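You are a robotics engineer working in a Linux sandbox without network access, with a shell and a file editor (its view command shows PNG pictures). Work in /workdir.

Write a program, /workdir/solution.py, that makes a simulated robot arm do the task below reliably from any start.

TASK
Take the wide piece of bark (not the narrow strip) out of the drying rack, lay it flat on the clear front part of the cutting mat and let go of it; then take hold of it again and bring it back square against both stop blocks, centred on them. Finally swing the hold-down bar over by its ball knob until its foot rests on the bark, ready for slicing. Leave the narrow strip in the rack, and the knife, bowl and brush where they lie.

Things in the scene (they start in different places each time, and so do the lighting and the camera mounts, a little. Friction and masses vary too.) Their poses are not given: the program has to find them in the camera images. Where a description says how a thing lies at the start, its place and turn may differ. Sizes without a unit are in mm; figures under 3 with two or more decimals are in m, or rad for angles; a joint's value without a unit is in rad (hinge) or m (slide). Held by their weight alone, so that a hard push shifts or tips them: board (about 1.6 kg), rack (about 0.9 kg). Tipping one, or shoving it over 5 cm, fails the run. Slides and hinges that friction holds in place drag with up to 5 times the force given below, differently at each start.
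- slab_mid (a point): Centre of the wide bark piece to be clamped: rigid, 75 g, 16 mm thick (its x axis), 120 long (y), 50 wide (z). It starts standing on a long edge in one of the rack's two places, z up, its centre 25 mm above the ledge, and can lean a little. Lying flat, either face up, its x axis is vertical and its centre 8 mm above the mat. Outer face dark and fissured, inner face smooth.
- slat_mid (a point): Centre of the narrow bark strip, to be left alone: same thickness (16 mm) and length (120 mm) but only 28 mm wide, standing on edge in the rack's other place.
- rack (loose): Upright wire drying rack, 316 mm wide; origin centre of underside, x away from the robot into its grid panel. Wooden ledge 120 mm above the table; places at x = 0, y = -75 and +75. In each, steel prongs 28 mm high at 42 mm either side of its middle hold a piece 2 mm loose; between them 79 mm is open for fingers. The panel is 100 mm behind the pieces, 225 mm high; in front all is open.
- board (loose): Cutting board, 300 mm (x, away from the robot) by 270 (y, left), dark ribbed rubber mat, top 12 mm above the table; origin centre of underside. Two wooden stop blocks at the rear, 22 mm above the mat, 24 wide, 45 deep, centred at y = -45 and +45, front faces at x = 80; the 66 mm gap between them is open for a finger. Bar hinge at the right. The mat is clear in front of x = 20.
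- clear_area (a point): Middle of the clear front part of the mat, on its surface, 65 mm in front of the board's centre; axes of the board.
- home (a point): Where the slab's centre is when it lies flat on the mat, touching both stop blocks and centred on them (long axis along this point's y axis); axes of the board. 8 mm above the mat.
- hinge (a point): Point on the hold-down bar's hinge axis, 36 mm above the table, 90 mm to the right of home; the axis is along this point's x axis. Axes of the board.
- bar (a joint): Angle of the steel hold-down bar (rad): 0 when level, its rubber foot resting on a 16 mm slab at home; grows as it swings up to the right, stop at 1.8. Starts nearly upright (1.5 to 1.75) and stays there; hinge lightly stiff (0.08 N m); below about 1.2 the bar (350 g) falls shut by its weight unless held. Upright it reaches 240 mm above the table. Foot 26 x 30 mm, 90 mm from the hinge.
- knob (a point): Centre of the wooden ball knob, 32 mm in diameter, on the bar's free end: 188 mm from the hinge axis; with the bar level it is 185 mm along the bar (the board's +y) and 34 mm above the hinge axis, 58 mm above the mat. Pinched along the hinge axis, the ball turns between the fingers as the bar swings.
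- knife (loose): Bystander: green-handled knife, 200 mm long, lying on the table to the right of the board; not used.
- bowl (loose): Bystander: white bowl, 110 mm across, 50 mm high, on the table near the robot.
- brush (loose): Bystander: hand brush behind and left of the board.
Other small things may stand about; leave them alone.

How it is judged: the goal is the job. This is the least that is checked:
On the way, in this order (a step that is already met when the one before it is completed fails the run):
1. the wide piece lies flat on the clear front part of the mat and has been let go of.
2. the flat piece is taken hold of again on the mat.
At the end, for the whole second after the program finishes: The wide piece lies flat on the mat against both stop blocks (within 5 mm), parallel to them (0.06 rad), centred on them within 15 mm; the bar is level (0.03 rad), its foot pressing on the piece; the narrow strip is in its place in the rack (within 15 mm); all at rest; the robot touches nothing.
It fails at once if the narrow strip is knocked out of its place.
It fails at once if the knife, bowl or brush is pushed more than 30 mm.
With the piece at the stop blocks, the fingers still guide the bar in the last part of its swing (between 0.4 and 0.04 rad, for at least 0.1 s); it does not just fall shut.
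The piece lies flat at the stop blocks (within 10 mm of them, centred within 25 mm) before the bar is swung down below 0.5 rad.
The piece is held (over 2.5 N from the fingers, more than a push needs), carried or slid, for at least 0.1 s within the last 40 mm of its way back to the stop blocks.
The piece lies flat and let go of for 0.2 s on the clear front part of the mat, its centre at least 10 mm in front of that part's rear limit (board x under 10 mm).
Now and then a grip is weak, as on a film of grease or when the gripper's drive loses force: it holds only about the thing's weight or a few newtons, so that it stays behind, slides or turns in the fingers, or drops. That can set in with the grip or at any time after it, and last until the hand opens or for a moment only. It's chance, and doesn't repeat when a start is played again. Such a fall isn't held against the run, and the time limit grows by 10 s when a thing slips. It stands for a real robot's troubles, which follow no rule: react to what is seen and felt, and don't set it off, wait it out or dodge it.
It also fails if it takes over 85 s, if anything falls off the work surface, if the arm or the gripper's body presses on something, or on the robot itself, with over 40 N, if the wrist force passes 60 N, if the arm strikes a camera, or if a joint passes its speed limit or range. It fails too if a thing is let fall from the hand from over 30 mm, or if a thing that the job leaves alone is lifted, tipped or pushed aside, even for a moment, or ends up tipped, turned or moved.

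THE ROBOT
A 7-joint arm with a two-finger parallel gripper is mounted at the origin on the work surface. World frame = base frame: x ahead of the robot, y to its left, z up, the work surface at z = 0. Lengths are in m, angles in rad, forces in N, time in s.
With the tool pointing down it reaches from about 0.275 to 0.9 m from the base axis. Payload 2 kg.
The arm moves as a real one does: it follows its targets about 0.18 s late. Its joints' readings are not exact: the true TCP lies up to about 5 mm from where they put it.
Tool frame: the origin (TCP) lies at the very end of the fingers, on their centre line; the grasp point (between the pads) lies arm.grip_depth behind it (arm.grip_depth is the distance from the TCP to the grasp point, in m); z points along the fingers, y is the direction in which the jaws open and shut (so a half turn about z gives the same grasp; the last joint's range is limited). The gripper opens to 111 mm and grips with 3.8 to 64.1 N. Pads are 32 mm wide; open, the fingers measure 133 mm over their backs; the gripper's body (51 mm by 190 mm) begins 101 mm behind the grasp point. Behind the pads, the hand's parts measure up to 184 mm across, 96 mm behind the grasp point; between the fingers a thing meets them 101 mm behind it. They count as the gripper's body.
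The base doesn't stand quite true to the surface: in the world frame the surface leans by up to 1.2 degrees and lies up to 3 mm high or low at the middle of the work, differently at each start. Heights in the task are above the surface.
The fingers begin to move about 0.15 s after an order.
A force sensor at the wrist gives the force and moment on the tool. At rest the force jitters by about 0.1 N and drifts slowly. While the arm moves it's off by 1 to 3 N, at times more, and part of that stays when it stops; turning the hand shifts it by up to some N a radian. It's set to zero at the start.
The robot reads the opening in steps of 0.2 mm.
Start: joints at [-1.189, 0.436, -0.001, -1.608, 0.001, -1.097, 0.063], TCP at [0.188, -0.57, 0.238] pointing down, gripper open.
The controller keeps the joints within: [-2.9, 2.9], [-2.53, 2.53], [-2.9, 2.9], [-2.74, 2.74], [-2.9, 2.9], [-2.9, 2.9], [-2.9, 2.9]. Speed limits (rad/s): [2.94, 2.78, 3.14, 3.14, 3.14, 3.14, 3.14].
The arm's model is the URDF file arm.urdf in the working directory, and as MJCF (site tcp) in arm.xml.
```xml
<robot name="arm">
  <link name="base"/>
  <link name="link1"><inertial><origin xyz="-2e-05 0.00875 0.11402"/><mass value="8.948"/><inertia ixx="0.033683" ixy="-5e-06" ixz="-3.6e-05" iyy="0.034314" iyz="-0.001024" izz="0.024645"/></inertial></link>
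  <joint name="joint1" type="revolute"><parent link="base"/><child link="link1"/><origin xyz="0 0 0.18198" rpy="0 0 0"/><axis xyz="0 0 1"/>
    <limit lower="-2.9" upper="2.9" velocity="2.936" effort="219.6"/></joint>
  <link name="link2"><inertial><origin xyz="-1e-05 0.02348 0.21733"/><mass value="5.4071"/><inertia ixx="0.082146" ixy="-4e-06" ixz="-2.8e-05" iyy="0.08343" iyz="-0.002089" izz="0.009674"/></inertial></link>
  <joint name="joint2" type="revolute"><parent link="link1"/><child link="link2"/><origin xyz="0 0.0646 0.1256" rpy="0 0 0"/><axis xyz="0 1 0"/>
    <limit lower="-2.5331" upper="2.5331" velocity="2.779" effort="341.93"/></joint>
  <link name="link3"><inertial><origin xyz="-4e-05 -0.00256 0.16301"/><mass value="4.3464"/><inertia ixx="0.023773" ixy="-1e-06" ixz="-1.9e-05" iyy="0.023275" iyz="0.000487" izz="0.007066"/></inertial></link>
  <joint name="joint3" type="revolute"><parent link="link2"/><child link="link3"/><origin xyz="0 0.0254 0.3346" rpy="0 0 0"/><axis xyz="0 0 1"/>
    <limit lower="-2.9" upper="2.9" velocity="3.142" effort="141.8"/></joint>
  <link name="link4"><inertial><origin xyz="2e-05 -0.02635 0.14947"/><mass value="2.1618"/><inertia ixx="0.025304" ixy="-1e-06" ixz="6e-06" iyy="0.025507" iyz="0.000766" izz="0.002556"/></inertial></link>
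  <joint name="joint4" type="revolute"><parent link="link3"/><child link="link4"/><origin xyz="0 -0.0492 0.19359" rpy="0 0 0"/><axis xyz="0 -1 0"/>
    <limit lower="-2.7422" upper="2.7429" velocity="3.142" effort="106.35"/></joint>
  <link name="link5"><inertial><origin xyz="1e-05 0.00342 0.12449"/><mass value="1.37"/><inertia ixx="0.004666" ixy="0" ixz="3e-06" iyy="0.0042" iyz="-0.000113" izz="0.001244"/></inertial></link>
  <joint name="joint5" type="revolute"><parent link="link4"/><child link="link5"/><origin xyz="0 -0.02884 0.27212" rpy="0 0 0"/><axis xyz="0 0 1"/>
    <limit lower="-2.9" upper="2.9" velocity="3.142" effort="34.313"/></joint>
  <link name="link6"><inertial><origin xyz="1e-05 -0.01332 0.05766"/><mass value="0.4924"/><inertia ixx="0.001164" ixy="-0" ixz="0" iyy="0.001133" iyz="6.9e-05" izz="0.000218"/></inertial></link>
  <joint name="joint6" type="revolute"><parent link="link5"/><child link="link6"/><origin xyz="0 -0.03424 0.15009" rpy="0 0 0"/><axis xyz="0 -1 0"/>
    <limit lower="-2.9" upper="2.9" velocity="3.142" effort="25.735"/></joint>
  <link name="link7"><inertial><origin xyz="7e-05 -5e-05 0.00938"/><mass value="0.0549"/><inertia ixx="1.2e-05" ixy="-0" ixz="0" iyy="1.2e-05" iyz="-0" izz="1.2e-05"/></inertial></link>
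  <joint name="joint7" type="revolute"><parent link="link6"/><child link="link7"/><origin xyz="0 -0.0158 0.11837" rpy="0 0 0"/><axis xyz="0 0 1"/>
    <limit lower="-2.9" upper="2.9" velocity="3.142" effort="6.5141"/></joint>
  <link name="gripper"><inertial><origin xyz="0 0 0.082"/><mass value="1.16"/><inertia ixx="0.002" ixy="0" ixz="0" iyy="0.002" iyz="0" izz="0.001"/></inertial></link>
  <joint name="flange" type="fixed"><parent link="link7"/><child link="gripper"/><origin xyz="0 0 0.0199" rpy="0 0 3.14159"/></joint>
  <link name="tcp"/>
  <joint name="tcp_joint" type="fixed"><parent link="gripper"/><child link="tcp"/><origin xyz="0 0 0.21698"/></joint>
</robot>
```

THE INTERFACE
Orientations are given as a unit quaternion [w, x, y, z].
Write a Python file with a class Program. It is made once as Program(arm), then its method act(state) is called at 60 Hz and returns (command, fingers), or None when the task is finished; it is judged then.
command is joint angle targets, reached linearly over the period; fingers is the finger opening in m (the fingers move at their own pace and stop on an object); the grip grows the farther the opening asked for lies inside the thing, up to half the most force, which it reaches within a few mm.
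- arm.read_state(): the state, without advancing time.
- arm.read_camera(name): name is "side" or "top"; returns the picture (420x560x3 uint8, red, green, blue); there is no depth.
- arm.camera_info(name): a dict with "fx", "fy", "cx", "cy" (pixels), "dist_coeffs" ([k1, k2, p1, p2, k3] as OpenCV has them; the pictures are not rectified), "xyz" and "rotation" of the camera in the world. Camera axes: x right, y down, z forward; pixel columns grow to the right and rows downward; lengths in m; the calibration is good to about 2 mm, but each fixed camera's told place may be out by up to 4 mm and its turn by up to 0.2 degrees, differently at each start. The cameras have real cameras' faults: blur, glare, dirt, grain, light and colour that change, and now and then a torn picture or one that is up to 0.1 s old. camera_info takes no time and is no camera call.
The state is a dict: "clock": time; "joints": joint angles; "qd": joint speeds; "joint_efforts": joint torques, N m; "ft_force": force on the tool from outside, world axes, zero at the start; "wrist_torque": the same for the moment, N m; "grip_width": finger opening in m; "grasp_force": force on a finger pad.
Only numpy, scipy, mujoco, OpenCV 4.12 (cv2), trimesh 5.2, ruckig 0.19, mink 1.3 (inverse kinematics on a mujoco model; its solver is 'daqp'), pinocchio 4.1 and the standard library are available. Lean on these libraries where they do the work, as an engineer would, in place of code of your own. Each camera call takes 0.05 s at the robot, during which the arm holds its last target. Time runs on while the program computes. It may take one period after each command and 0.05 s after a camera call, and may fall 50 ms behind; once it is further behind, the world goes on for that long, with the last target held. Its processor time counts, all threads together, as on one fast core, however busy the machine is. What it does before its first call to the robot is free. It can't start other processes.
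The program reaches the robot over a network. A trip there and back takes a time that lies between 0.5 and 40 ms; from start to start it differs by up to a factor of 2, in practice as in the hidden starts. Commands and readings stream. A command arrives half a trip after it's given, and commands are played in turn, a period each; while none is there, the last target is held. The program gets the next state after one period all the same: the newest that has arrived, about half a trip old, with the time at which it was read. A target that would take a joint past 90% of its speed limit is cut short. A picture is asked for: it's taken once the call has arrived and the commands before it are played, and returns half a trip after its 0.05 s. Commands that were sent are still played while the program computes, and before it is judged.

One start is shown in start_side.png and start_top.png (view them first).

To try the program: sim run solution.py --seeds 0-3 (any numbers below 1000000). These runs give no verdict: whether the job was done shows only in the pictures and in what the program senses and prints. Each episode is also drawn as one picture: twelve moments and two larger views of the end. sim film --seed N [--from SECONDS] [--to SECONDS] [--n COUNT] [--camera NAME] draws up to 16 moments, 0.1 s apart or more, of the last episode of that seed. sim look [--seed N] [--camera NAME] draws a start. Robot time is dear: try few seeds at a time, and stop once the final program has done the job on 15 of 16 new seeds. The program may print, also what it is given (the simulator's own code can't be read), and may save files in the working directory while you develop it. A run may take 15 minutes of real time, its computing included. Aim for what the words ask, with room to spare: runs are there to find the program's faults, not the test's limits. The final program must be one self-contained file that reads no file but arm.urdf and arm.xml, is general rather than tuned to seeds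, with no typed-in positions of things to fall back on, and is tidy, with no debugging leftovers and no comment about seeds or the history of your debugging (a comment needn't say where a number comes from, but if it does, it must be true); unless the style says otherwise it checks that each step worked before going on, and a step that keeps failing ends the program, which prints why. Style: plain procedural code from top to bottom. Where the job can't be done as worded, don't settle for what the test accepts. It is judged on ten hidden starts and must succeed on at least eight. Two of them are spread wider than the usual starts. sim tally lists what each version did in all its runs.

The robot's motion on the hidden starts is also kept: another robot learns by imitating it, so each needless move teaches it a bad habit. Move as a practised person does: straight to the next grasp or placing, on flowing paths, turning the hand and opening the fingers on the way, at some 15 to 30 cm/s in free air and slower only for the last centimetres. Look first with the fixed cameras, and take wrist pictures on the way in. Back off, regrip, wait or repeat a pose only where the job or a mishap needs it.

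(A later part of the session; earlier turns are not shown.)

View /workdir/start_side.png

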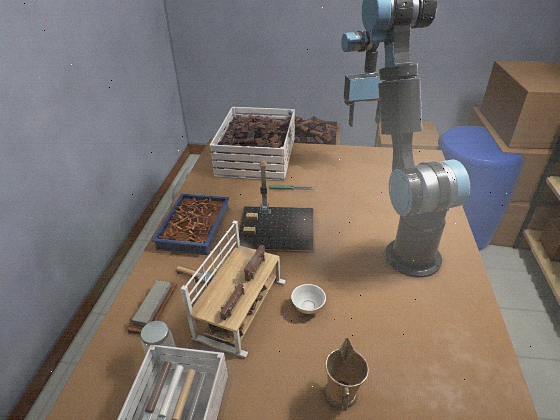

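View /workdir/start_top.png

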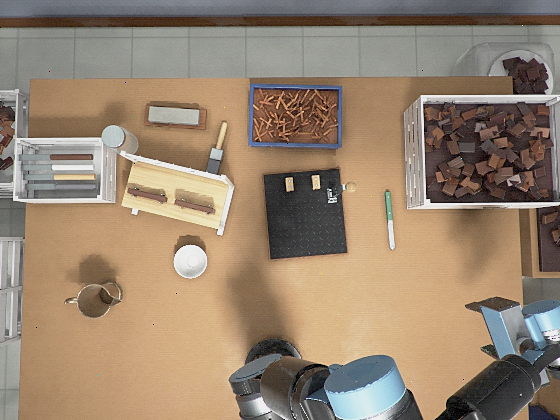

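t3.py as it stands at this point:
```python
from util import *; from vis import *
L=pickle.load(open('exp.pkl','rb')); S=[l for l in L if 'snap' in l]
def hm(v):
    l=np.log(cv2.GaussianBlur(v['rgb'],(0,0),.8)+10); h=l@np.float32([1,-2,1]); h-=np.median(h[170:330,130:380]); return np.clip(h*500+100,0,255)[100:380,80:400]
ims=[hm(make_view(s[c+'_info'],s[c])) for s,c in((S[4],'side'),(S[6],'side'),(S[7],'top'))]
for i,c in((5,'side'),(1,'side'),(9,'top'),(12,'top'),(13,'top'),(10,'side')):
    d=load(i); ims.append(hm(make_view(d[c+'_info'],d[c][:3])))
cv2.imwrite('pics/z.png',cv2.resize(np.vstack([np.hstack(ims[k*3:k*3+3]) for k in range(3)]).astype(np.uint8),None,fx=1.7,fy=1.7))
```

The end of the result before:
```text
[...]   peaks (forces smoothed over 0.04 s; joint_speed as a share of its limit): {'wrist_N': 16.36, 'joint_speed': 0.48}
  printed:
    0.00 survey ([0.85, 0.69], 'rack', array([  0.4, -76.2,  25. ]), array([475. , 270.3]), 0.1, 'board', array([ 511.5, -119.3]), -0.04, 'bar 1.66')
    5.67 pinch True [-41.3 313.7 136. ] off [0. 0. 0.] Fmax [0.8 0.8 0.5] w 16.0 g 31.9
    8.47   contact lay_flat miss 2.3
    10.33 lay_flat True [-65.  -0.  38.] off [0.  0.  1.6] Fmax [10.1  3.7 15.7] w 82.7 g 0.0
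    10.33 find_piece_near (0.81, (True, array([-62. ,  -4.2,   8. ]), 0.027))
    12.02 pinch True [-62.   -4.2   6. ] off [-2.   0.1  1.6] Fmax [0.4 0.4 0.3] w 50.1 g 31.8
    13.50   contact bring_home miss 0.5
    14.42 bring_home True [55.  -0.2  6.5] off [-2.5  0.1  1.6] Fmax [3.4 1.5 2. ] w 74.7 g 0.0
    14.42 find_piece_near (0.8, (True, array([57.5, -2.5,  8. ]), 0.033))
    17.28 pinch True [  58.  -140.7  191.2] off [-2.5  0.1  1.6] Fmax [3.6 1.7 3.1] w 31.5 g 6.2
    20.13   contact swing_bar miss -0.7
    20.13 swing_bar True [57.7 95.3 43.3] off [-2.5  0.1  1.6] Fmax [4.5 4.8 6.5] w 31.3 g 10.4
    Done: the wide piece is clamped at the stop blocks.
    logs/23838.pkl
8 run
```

```bash
cd /workdir; cat >> hooks.py <<'E'
_job=job
def job():
    try:
        yield from _job()
    except Stop as e: print('STOPPED',e)
    print('END at',_t())
    yield from stand_clear(); yield from wait(.2)
    v=take_view('top'); v.shift=scene.start_views['top'].shift; B=scene.board
    p=fit_outlines([v],[v.light],lambda p:np.array(board_solids(B@frame(p[0],p[1],0,p[2]))),(1,-1,-1),[0,0,0],[.01,.01,.05])
    print('board moved',p*1e3); B=B@frame(p[0],p[1],0,p[2])
    g=np.mgrid[.14:-.02:-.0005,.14:-.14:-.0005,.016:.017][...,0].transpose(1,2,0)
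    im=np.clip(sample(v.rgb,project(v,to_world(B,g)))*110/np.median(v.rgb)*1.3,0,255).astype(np.uint8)
    for x in (.03,.08):
        for y in(-.06,.06): cv2.circle(im,(int((.14-y)*2000),int((.14-x)*2000)),2,(0,255,0),-1)
    cv2.putText(im,str(os.getpid()),(5,20),0,.6,(255,255,0)); cv2.imwrite('logs/end_%d.png'%os.getpid(),im[...,::-1])
E
cat > ends.py <<'E'
import glob,os,sys,cv2,numpy as np
f=sorted(glob.glob('logs/end_*.png'),key=os.path.getmtime)[-int(sys.argv[1]):]; out=[cv2.imread(x) for x in f]
while len(out)%3: out.append(out[0]*0)
cv2.imwrite('pics/z.png',np.vstack([np.hstack(out[k:k+3]) for k in range(0,len(out),3)]))
E
cat > fault.py <<'E'
FS={}
def FAULT(r):
    # open the fingers for a moment, DELAY s into the first visit of a step (after its grip)
    if TAG[-1]==STEP and bot.state['grasp_force']>8 and 't' not in FS: FS['t']=bot.state['clock']
    if 't' in FS and DELAY<bot.state['clock']-FS['t']<DELAY+.3: return r[0],r[1]+.02
    return r
E
mk(){ (cat solution.py hooks.py fault.py; echo "STEP,DELAY='$2',$3") > $1; }
mk f1.py lay_flat 1.3; mk f2.py swing_bar 1.0; mk f3.py lay_flat 0.6
cat solution.py hooks.py > dev.py; F="grep -v -e set_down -e take -e drawn"
sim run dev.py --seeds 4 | $F;  sim run dev.py --seeds 7 | $F; sim run f1.py --seeds 11-12 | $F;  sim run f2.py --seeds 13-14 | $F; python ends.py 6
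```

View /workdir/pics/z.png

```text
seed 4: ran (26.01 s, 0.27 s of it while the program computed)
  peaks (forces smoothed over 0.04 s; joint_speed as a share of its limit): {'wrist_N': 17.09, 'joint_speed': 0.45}
  printed:
    0.00 survey ([0.8, 0.61], 'rack', array([  0.7, -74.3,  25. ]), array([508.6, 231.4]), 0.12, 'board', array([ 517.8, -179.6]), 0.14, 'bar 1.73')
    5.59 pinch True [ 45.6 334.5 136. ] off [0. 0. 0.] Fmax [0.5 0.6 0.7] w 16.0 g 31.8
    8.47   contact lay_flat miss 3.2
    10.34 lay_flat True [-65.  -0.  38.] off [0.  0.  2.3] Fmax [12.1  6.4 13.9] w 82.7 g 0.0
    10.34 find_piece_near (0.82, (True, array([-64.8, -14.1,   8. ]), 0.006))
    12.07 pinch True [-64.8 -14.1   6. ] off [-0.1 -0.   2.3] Fmax [0.2 0.1 0.3] w 49.9 g 32.1
    13.60   contact bring_home miss -0.1
    14.52 bring_home True [55.  -0.4  6.5] off [0.  0.  2.3] Fmax [4.4 1.3 2.2] w 74.7 g 0.0
    14.52 find_piece_near (0.79, (True, array([55.1,  0.4,  8. ]), 0.01))
    17.46 pinch True [  57.2 -152.2  187.5] off [0.  0.  2.3] Fmax [4.3 2.  2.1] w 31.3 g 7.3
    20.38   contact swing_bar miss -0.8
    20.38 swing_bar True [56.3 95.2 43.2] off [0.  0.  2.3] Fmax [5.3 5.2 4.4] w 31.3 g 10.5
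    Done: the wide piece is clamped at the stop blocks.
    END at 21.41
    24.31 stand_clear False [-338.  -115.1  286.5] off [0.  0.  2.3] Fmax [2.9 3.1 2.4] w 60.0 g 0.0
    board moved [-0.2  0.2 -9.8]
    logs/30807.pkl
1 run
seed 7: ran (26.52 s, 0.45 s of it while the program computed)
  peaks (forces smoothed over 0.04 s; joint_speed as a share of its limit): {'wrist_N': 17.9, 'joint_speed': 0.47}
  printed:
    0.00 survey ([0.86, 0.63], 'rack', array([ 0. , 74.3, 25. ]), array([565. , 159.9]), -0.17, 'board', array([ 496.3, -196.3]), -0.08, 'bar 1.57')
    6.12 pinch True [ 46.3 436.3 136. ] off [0. 0. 0.] Fmax [0.5 0.8 1.3] w 16.0 g 32.1
    9.59   contact lay_flat miss -1.0
    11.46 lay_flat True [-65.  -0.  38.] off [ 0.   0.  -0.7] Fmax [ 5.8  3.3 15.2] w 82.7 g 0.0
    11.46 find_piece_near (0.81, (True, array([-60.6, -12.5,   8. ]), 0.009))
    13.18 pinch True [-60.6 -12.5   6. ] off [-3.   0.2 -0.7] Fmax [1.1 0.2 1.1] w 49.7 g 32.1
    14.68   contact bring_home miss -0.0
    15.60 bring_home True [55.  -0.3  6.5] off [-2.9  0.2 -0.7] Fmax [4.1 1.3 2.6] w 74.7 g 0.0
    15.60 find_piece_near (0.78, (True, array([60.2, 10.1,  8. ]), 0.043))
    18.16 pinch True [  55.  -124.6  194.9] off [-2.9  0.2 -0.7] Fmax [4.2 2.1 3.7] w 31.3 g 6.8
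    20.94   contact swing_bar miss 0.0
    20.94 swing_bar True [55.1 96.4 44. ] off [-2.9  0.2 -0.7] Fmax [4.2 4.7 7.7] w 31.3 g 10.4
    Done: the wide piece is clamped at the stop blocks.
    END at 21.98
    24.81 stand_clear False [-279.4 -163.5  295. ] off [-2.9  0.2 -0.7] Fmax [2.  1.9 2.4] w 60.0 g 0.0
    board moved [-0.1 -0.1  1.3]
    logs/31919.pkl
1 run
seed 11: ran (47.78 s, 0.8 s of it while the program computed)
  peaks (forces smoothed over 0.04 s; joint_speed as a share of its limit): {'wrist_N': 19.98, 'joint_speed': 0.49}
  printed:
    0.00 survey ([0.67, 0.64], 'rack', array([  0.4, -76. ,  25. ]), array([464.2, 368.6]), 0.3, 'board', array([ 553. , -253.5]), -0.14, 'bar 1.54')
    6.17 pinch True [-141.9  534.5  136. ] off [0. 0. 0.] Fmax [0.4 0.3 0.6] w 16.0 g 10.2
    7.70 lay_flat True [-112.5  297.7  162.5] off [0. 0. 0.] Fmax [4.3 4.7 3.1] w 23.3 g 0.0
    The grip on the piece failed; looking for the piece.
    8.33 find_piece_near (0.39, None)
    11.39 stand_clear False [-335.9 -136.6  287.6] off [0. 0. 0.] Fmax [1.9 2.5 1.9] w 44.1 g 0.0
    11.39 find_piece_anywhere (False, array([-118. ,  319.6,   13.1]), 0.27)
    16.43 pinch True [-118.   319.6   16.1] off [0. 0. 0.] Fmax [0.5 0.7 0.2] w 16.0 g 13.6
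    19.23   contact lay_flat miss -1.7
    21.10 lay_flat True [-65.  -0.  38.] off [ 0.   0.  -1.2] Fmax [ 7.6  3.4 12.3] w 82.1 g 0.0
    21.10 find_piece_near (0.78, (True, array([-67.3,   1.7,   8. ]), -0.013))
    22.82 pinch True [-67.3   1.8   6. ] off [ 1.6 -0.2 -1.2] Fmax [1.4 0.5 2.5] w 49.7 g 31.9
    24.23   contact bring_home miss 2.9
    25.15 bring_home True [55.   0.2  6.5] off [-1.2  0.2 -1.2] Fmax [5.  1.7 3.7] w 74.1 g 0.0
    25.15 find_piece_near (0.78, (True, array([59.4, 11.9,  8. ]), 0.093))
    28.57 pinch True [56.2 -3.5  5.9] off [-1.2  0.2 -1.2] Fmax [11.1  6.2 18.9] w 51.0 g 30.7
    32.33 fetch_to_clear_area True [-64.9 -14.9   5.4] off [-1.2  0.2 -1.2] Fmax [11.5  6.1 20.8] w 74.1 g 0.0
    32.33 find_piece_near (0.72, (True, array([-61.9,   3.3,   8. ]), -0.051))
    34.25 pinch True [-61.9   3.3   6. ] off [-1.2  0.2 -1.2] Fmax [1.1 0.3 2.3] w 49.7 g 31.9
    35.77   contact bring_home miss -0.2
    36.70 bring_home True [55.  -0.1  6.5] off [-1.1  0.2 -1.2] Fmax [5.1 1.4 3.2] w 74.1 g 0.0
    36.70 find_piece_near (0.78, (True, array([60.1,  0.5,  8. ]), 0.07))
    39.26 pinch True [  55.  -118.7  195.9] off [-1.1  0.2 -1.2] Fmax [5.  1.2 2.9] w 31.3 g 7.6
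    41.99   contact swing_bar miss -0.3
    41.99 swing_bar True [56.  95.5 43.7] off [-1.1  0.2 -1.2] Fmax [5.2 4.5 6.2] w 31.3 g 10.4
    Done: the wide piece is clamped at the stop blocks.
    END at 43.02
    45.96 stand_clear False [-334.6 -136.8  288.7] off [-1.1  0.2 -1.2] Fmax [3.3 2.  2.7] w 60.0 g 0.0
    board moved [ 0.   0.1 -4.4]
    logs/626.pkl
seed 12: ran (33.83 s, 0.74 s of it while the program computed)
  peaks (forces smoothed over 0.04 s; joint_speed as a share of its limit): {'wrist_N': 19.12, 'joint_speed': 0.47}
  printed:
    0.00 survey ([0.85, 0.72], 'rack', array([  0.5, -73.2,  25. ]), array([410.5, 291.9]), 0.1, 'board', array([ 474.5, -191.8]), -0.1, 'bar 1.59')
    5.78 pinch True [-98.4 402.4 136. ] off [0. 0. 0.] Fmax [6.2 1.7 4.9] w 16.0 g 32.2
    7.30 lay_flat True [-85.6 174.2 150.7] off [0. 0. 0.] Fmax [4.1 3.4 6.4] w 22.0 g 0.0
    The grip on the piece failed; looking for the piece.
    7.93 find_piece_near (0.31, None)
    10.65 stand_clear False [-257.2 -177.   288.2] off [0. 0. 0.] Fmax [2.5 2.3 2.3] w 44.1 g 0.0
    10.65 find_piece_anywhere (False, array([-84.6, 196.5,  25. ]), 0.119)
    15.22 pinch True [-84.6 196.5  28. ] off [0. 0. 0.] Fmax [0.5 0.4 0.7] w 16.0 g 31.8
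    17.24   contact lay_flat miss 6.7
    19.11 lay_flat True [-65.  -0.  38.] off [0. 0. 4.] Fmax [10.8  3.  18.1] w 82.7 g 0.0
    19.11 find_piece_near (0.84, (True, array([-70.5,   5.5,   8. ]), 0.02))
    20.78 pinch True [-70.5   5.5   6. ] off [ 3.7 -0.4  4. ] Fmax [1.3 0.2 0.9] w 49.7 g 32.2
    22.07   contact bring_home miss 7.3
    22.95 bring_home True [55.   0.4  6.5] off [-3.5  0.4  4. ] Fmax [4.8 2.8 5.3] w 74.7 g 0.0
    22.95 find_piece_near (0.74, (True, array([60.1, -1.9,  8. ]), -0.003))
    25.52 pinch True [  55.  -128.3  194.2] off [-3.5  0.4  4. ] Fmax [1.5 1.6 2. ] w 31.3 g 6.9
    28.28   contact swing_bar miss -0.9
    28.28 swing_bar True [54.2 95.3 43.1] off [-3.5  0.4  4. ] Fmax [5.1 3.9 5.6] w 31.3 g 10.4
    Done: the wide piece is clamped at the stop blocks.
    END at 29.32
    32.07 stand_clear False [-253.7 -177.   284.2] off [-3.5  0.4  4. ] Fmax [2.2 2.8 2.5] w 60.0 g 0.0
    board moved [-0.4  0.1 -0.2]
    logs/628.pkl
2 run
seed 13: ran (36.05 s, 0.31 s of it while the program computed)
  peaks (forces smoothed over 0.04 s; joint_speed as a share of its limit): {'wrist_N': 18.68, 'joint_speed': 0.46}
  printed:
    0.00 survey ([0.86, 0.67], 'rack', array([ 0.4, 75.4, 25. ]), array([601.1, 311.8]), 0.07, 'board', array([ 504. , -129.5]), 0.08, 'bar 1.64')
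    6.53 pinch True [130.5 508.6 136. ] off [0. 0. 0.] Fmax [0.9 0.5 1.2] w 16.0 g 16.8
    10.21   contact lay_flat miss 0.7
    12.07 lay_flat True [-65.  -0.  38.] off [0.  0.  0.5] Fmax [12.5  4.1 14.1] w 82.1 g 0.0
    12.07 find_piece_near (0.88, (True, array([-64.8,  -3.9,   8. ]), 0.005))
    13.80 pinch True [-64.8  -3.9   6. ] off [-0.2 -0.   0.5] Fmax [0.9 0.6 1.1] w 49.7 g 32.1
    15.27   contact bring_home miss 1.5
    16.18 bring_home True [55.  -0.3  6.5] off [-1.7 -0.1  0.5] Fmax [4.4 1.3 2.4] w 74.1 g 0.0
    16.18 find_piece_near (0.87, (True, array([57. ,  2.3,  8. ]), 0.002))
    19.12 pinch True [  56.5 -136.3  192.3] off [-1.7 -0.1  0.5] Fmax [4.4 2.4 4.4] w 31.3 g 7.4
    20.39 swing_bar True [ 56.5  40.9 146.3] off [-1.7 -0.1  0.5] Fmax [4.7 5.6 8.5] w 39.3 g 0.0
    The bar was not felt to land; looking for the knob.
    23.91 stand_clear False [-318.2 -186.2  288. ] off [-1.7 -0.1  0.5] Fmax [3.5 2.9 2.6] w 60.0 g 0.0
    23.91 find_bar_again -0.00399999999999992
    28.43 pinch True [55.  95.1 43.3] off [-1.7 -0.1  0.5] Fmax [2.4 0.9 1.4] w 31.3 g 7.6
    30.27   contact swing_bar miss -0.2
    30.27 swing_bar True [54.3 94.9 43.8] off [-1.7 -0.1  0.5] Fmax [5.9 5.  4.8] w 31.3 g 10.5
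    Done: the wide piece is clamped at the stop blocks.
    END at 31.30
    34.27 stand_clear False [-318.2 -186.2  288. ] off [-1.7 -0.1  0.5] Fmax [2.4 2.2 3.1] w 60.0 g 0.0
    board moved [-2.  -0.5 -2.2]
    logs/4443.pkl
seed 14: ran (12.71 s, 0.78 s of it while the program computed)
  peaks (forces smoothed over 0.04 s; joint_speed as a share of its limit): {'wrist_N': 1.78, 'joint_speed': 0.25}
  printed:
    0.00 survey ([0.8, 0.57], 'rack', array([ -0.4, -76.1,  25. ]), array([ 737.2, -106.7]), -0.11, 'board', array([ 565.5, -170.6]), 0.11, 'bar 1.66')
    5.65 pinch False [160.9 -29.3 136. ] off [0. 0. 0.] Fmax [0.3 0.4 0.5] w 9.9 g 0.0
    5.65 lay_flat True [160.9 -29.3 136. ] off [0. 0. 0.] Fmax [3.3 2.4 2.6] w 9.9 g 0.0
    The grip on the piece failed; looking for the piece.
    6.28 find_piece_near (0.45, None)
    9.66 stand_clear False [-380.5 -130.4  288.9] off [0. 0. 0.] Fmax [1.8 2.3 2.8] w 44.1 g 0.0
    9.66 find_piece_anywhere (False, array([183.5, -51. ,  25.1]), -0.24)
    STOPPED there is no room for the fingers where the wide piece lies
    END at 9.66
    10.95 stand_clear False [-380.4 -130.4  288.9] off [0. 0. 0.] Fmax [0.1 0.1 0.2] w 44.1 g 0.0
    board moved [-0.   0.1  1.4]
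    logs/4444.pkl
2 run
```

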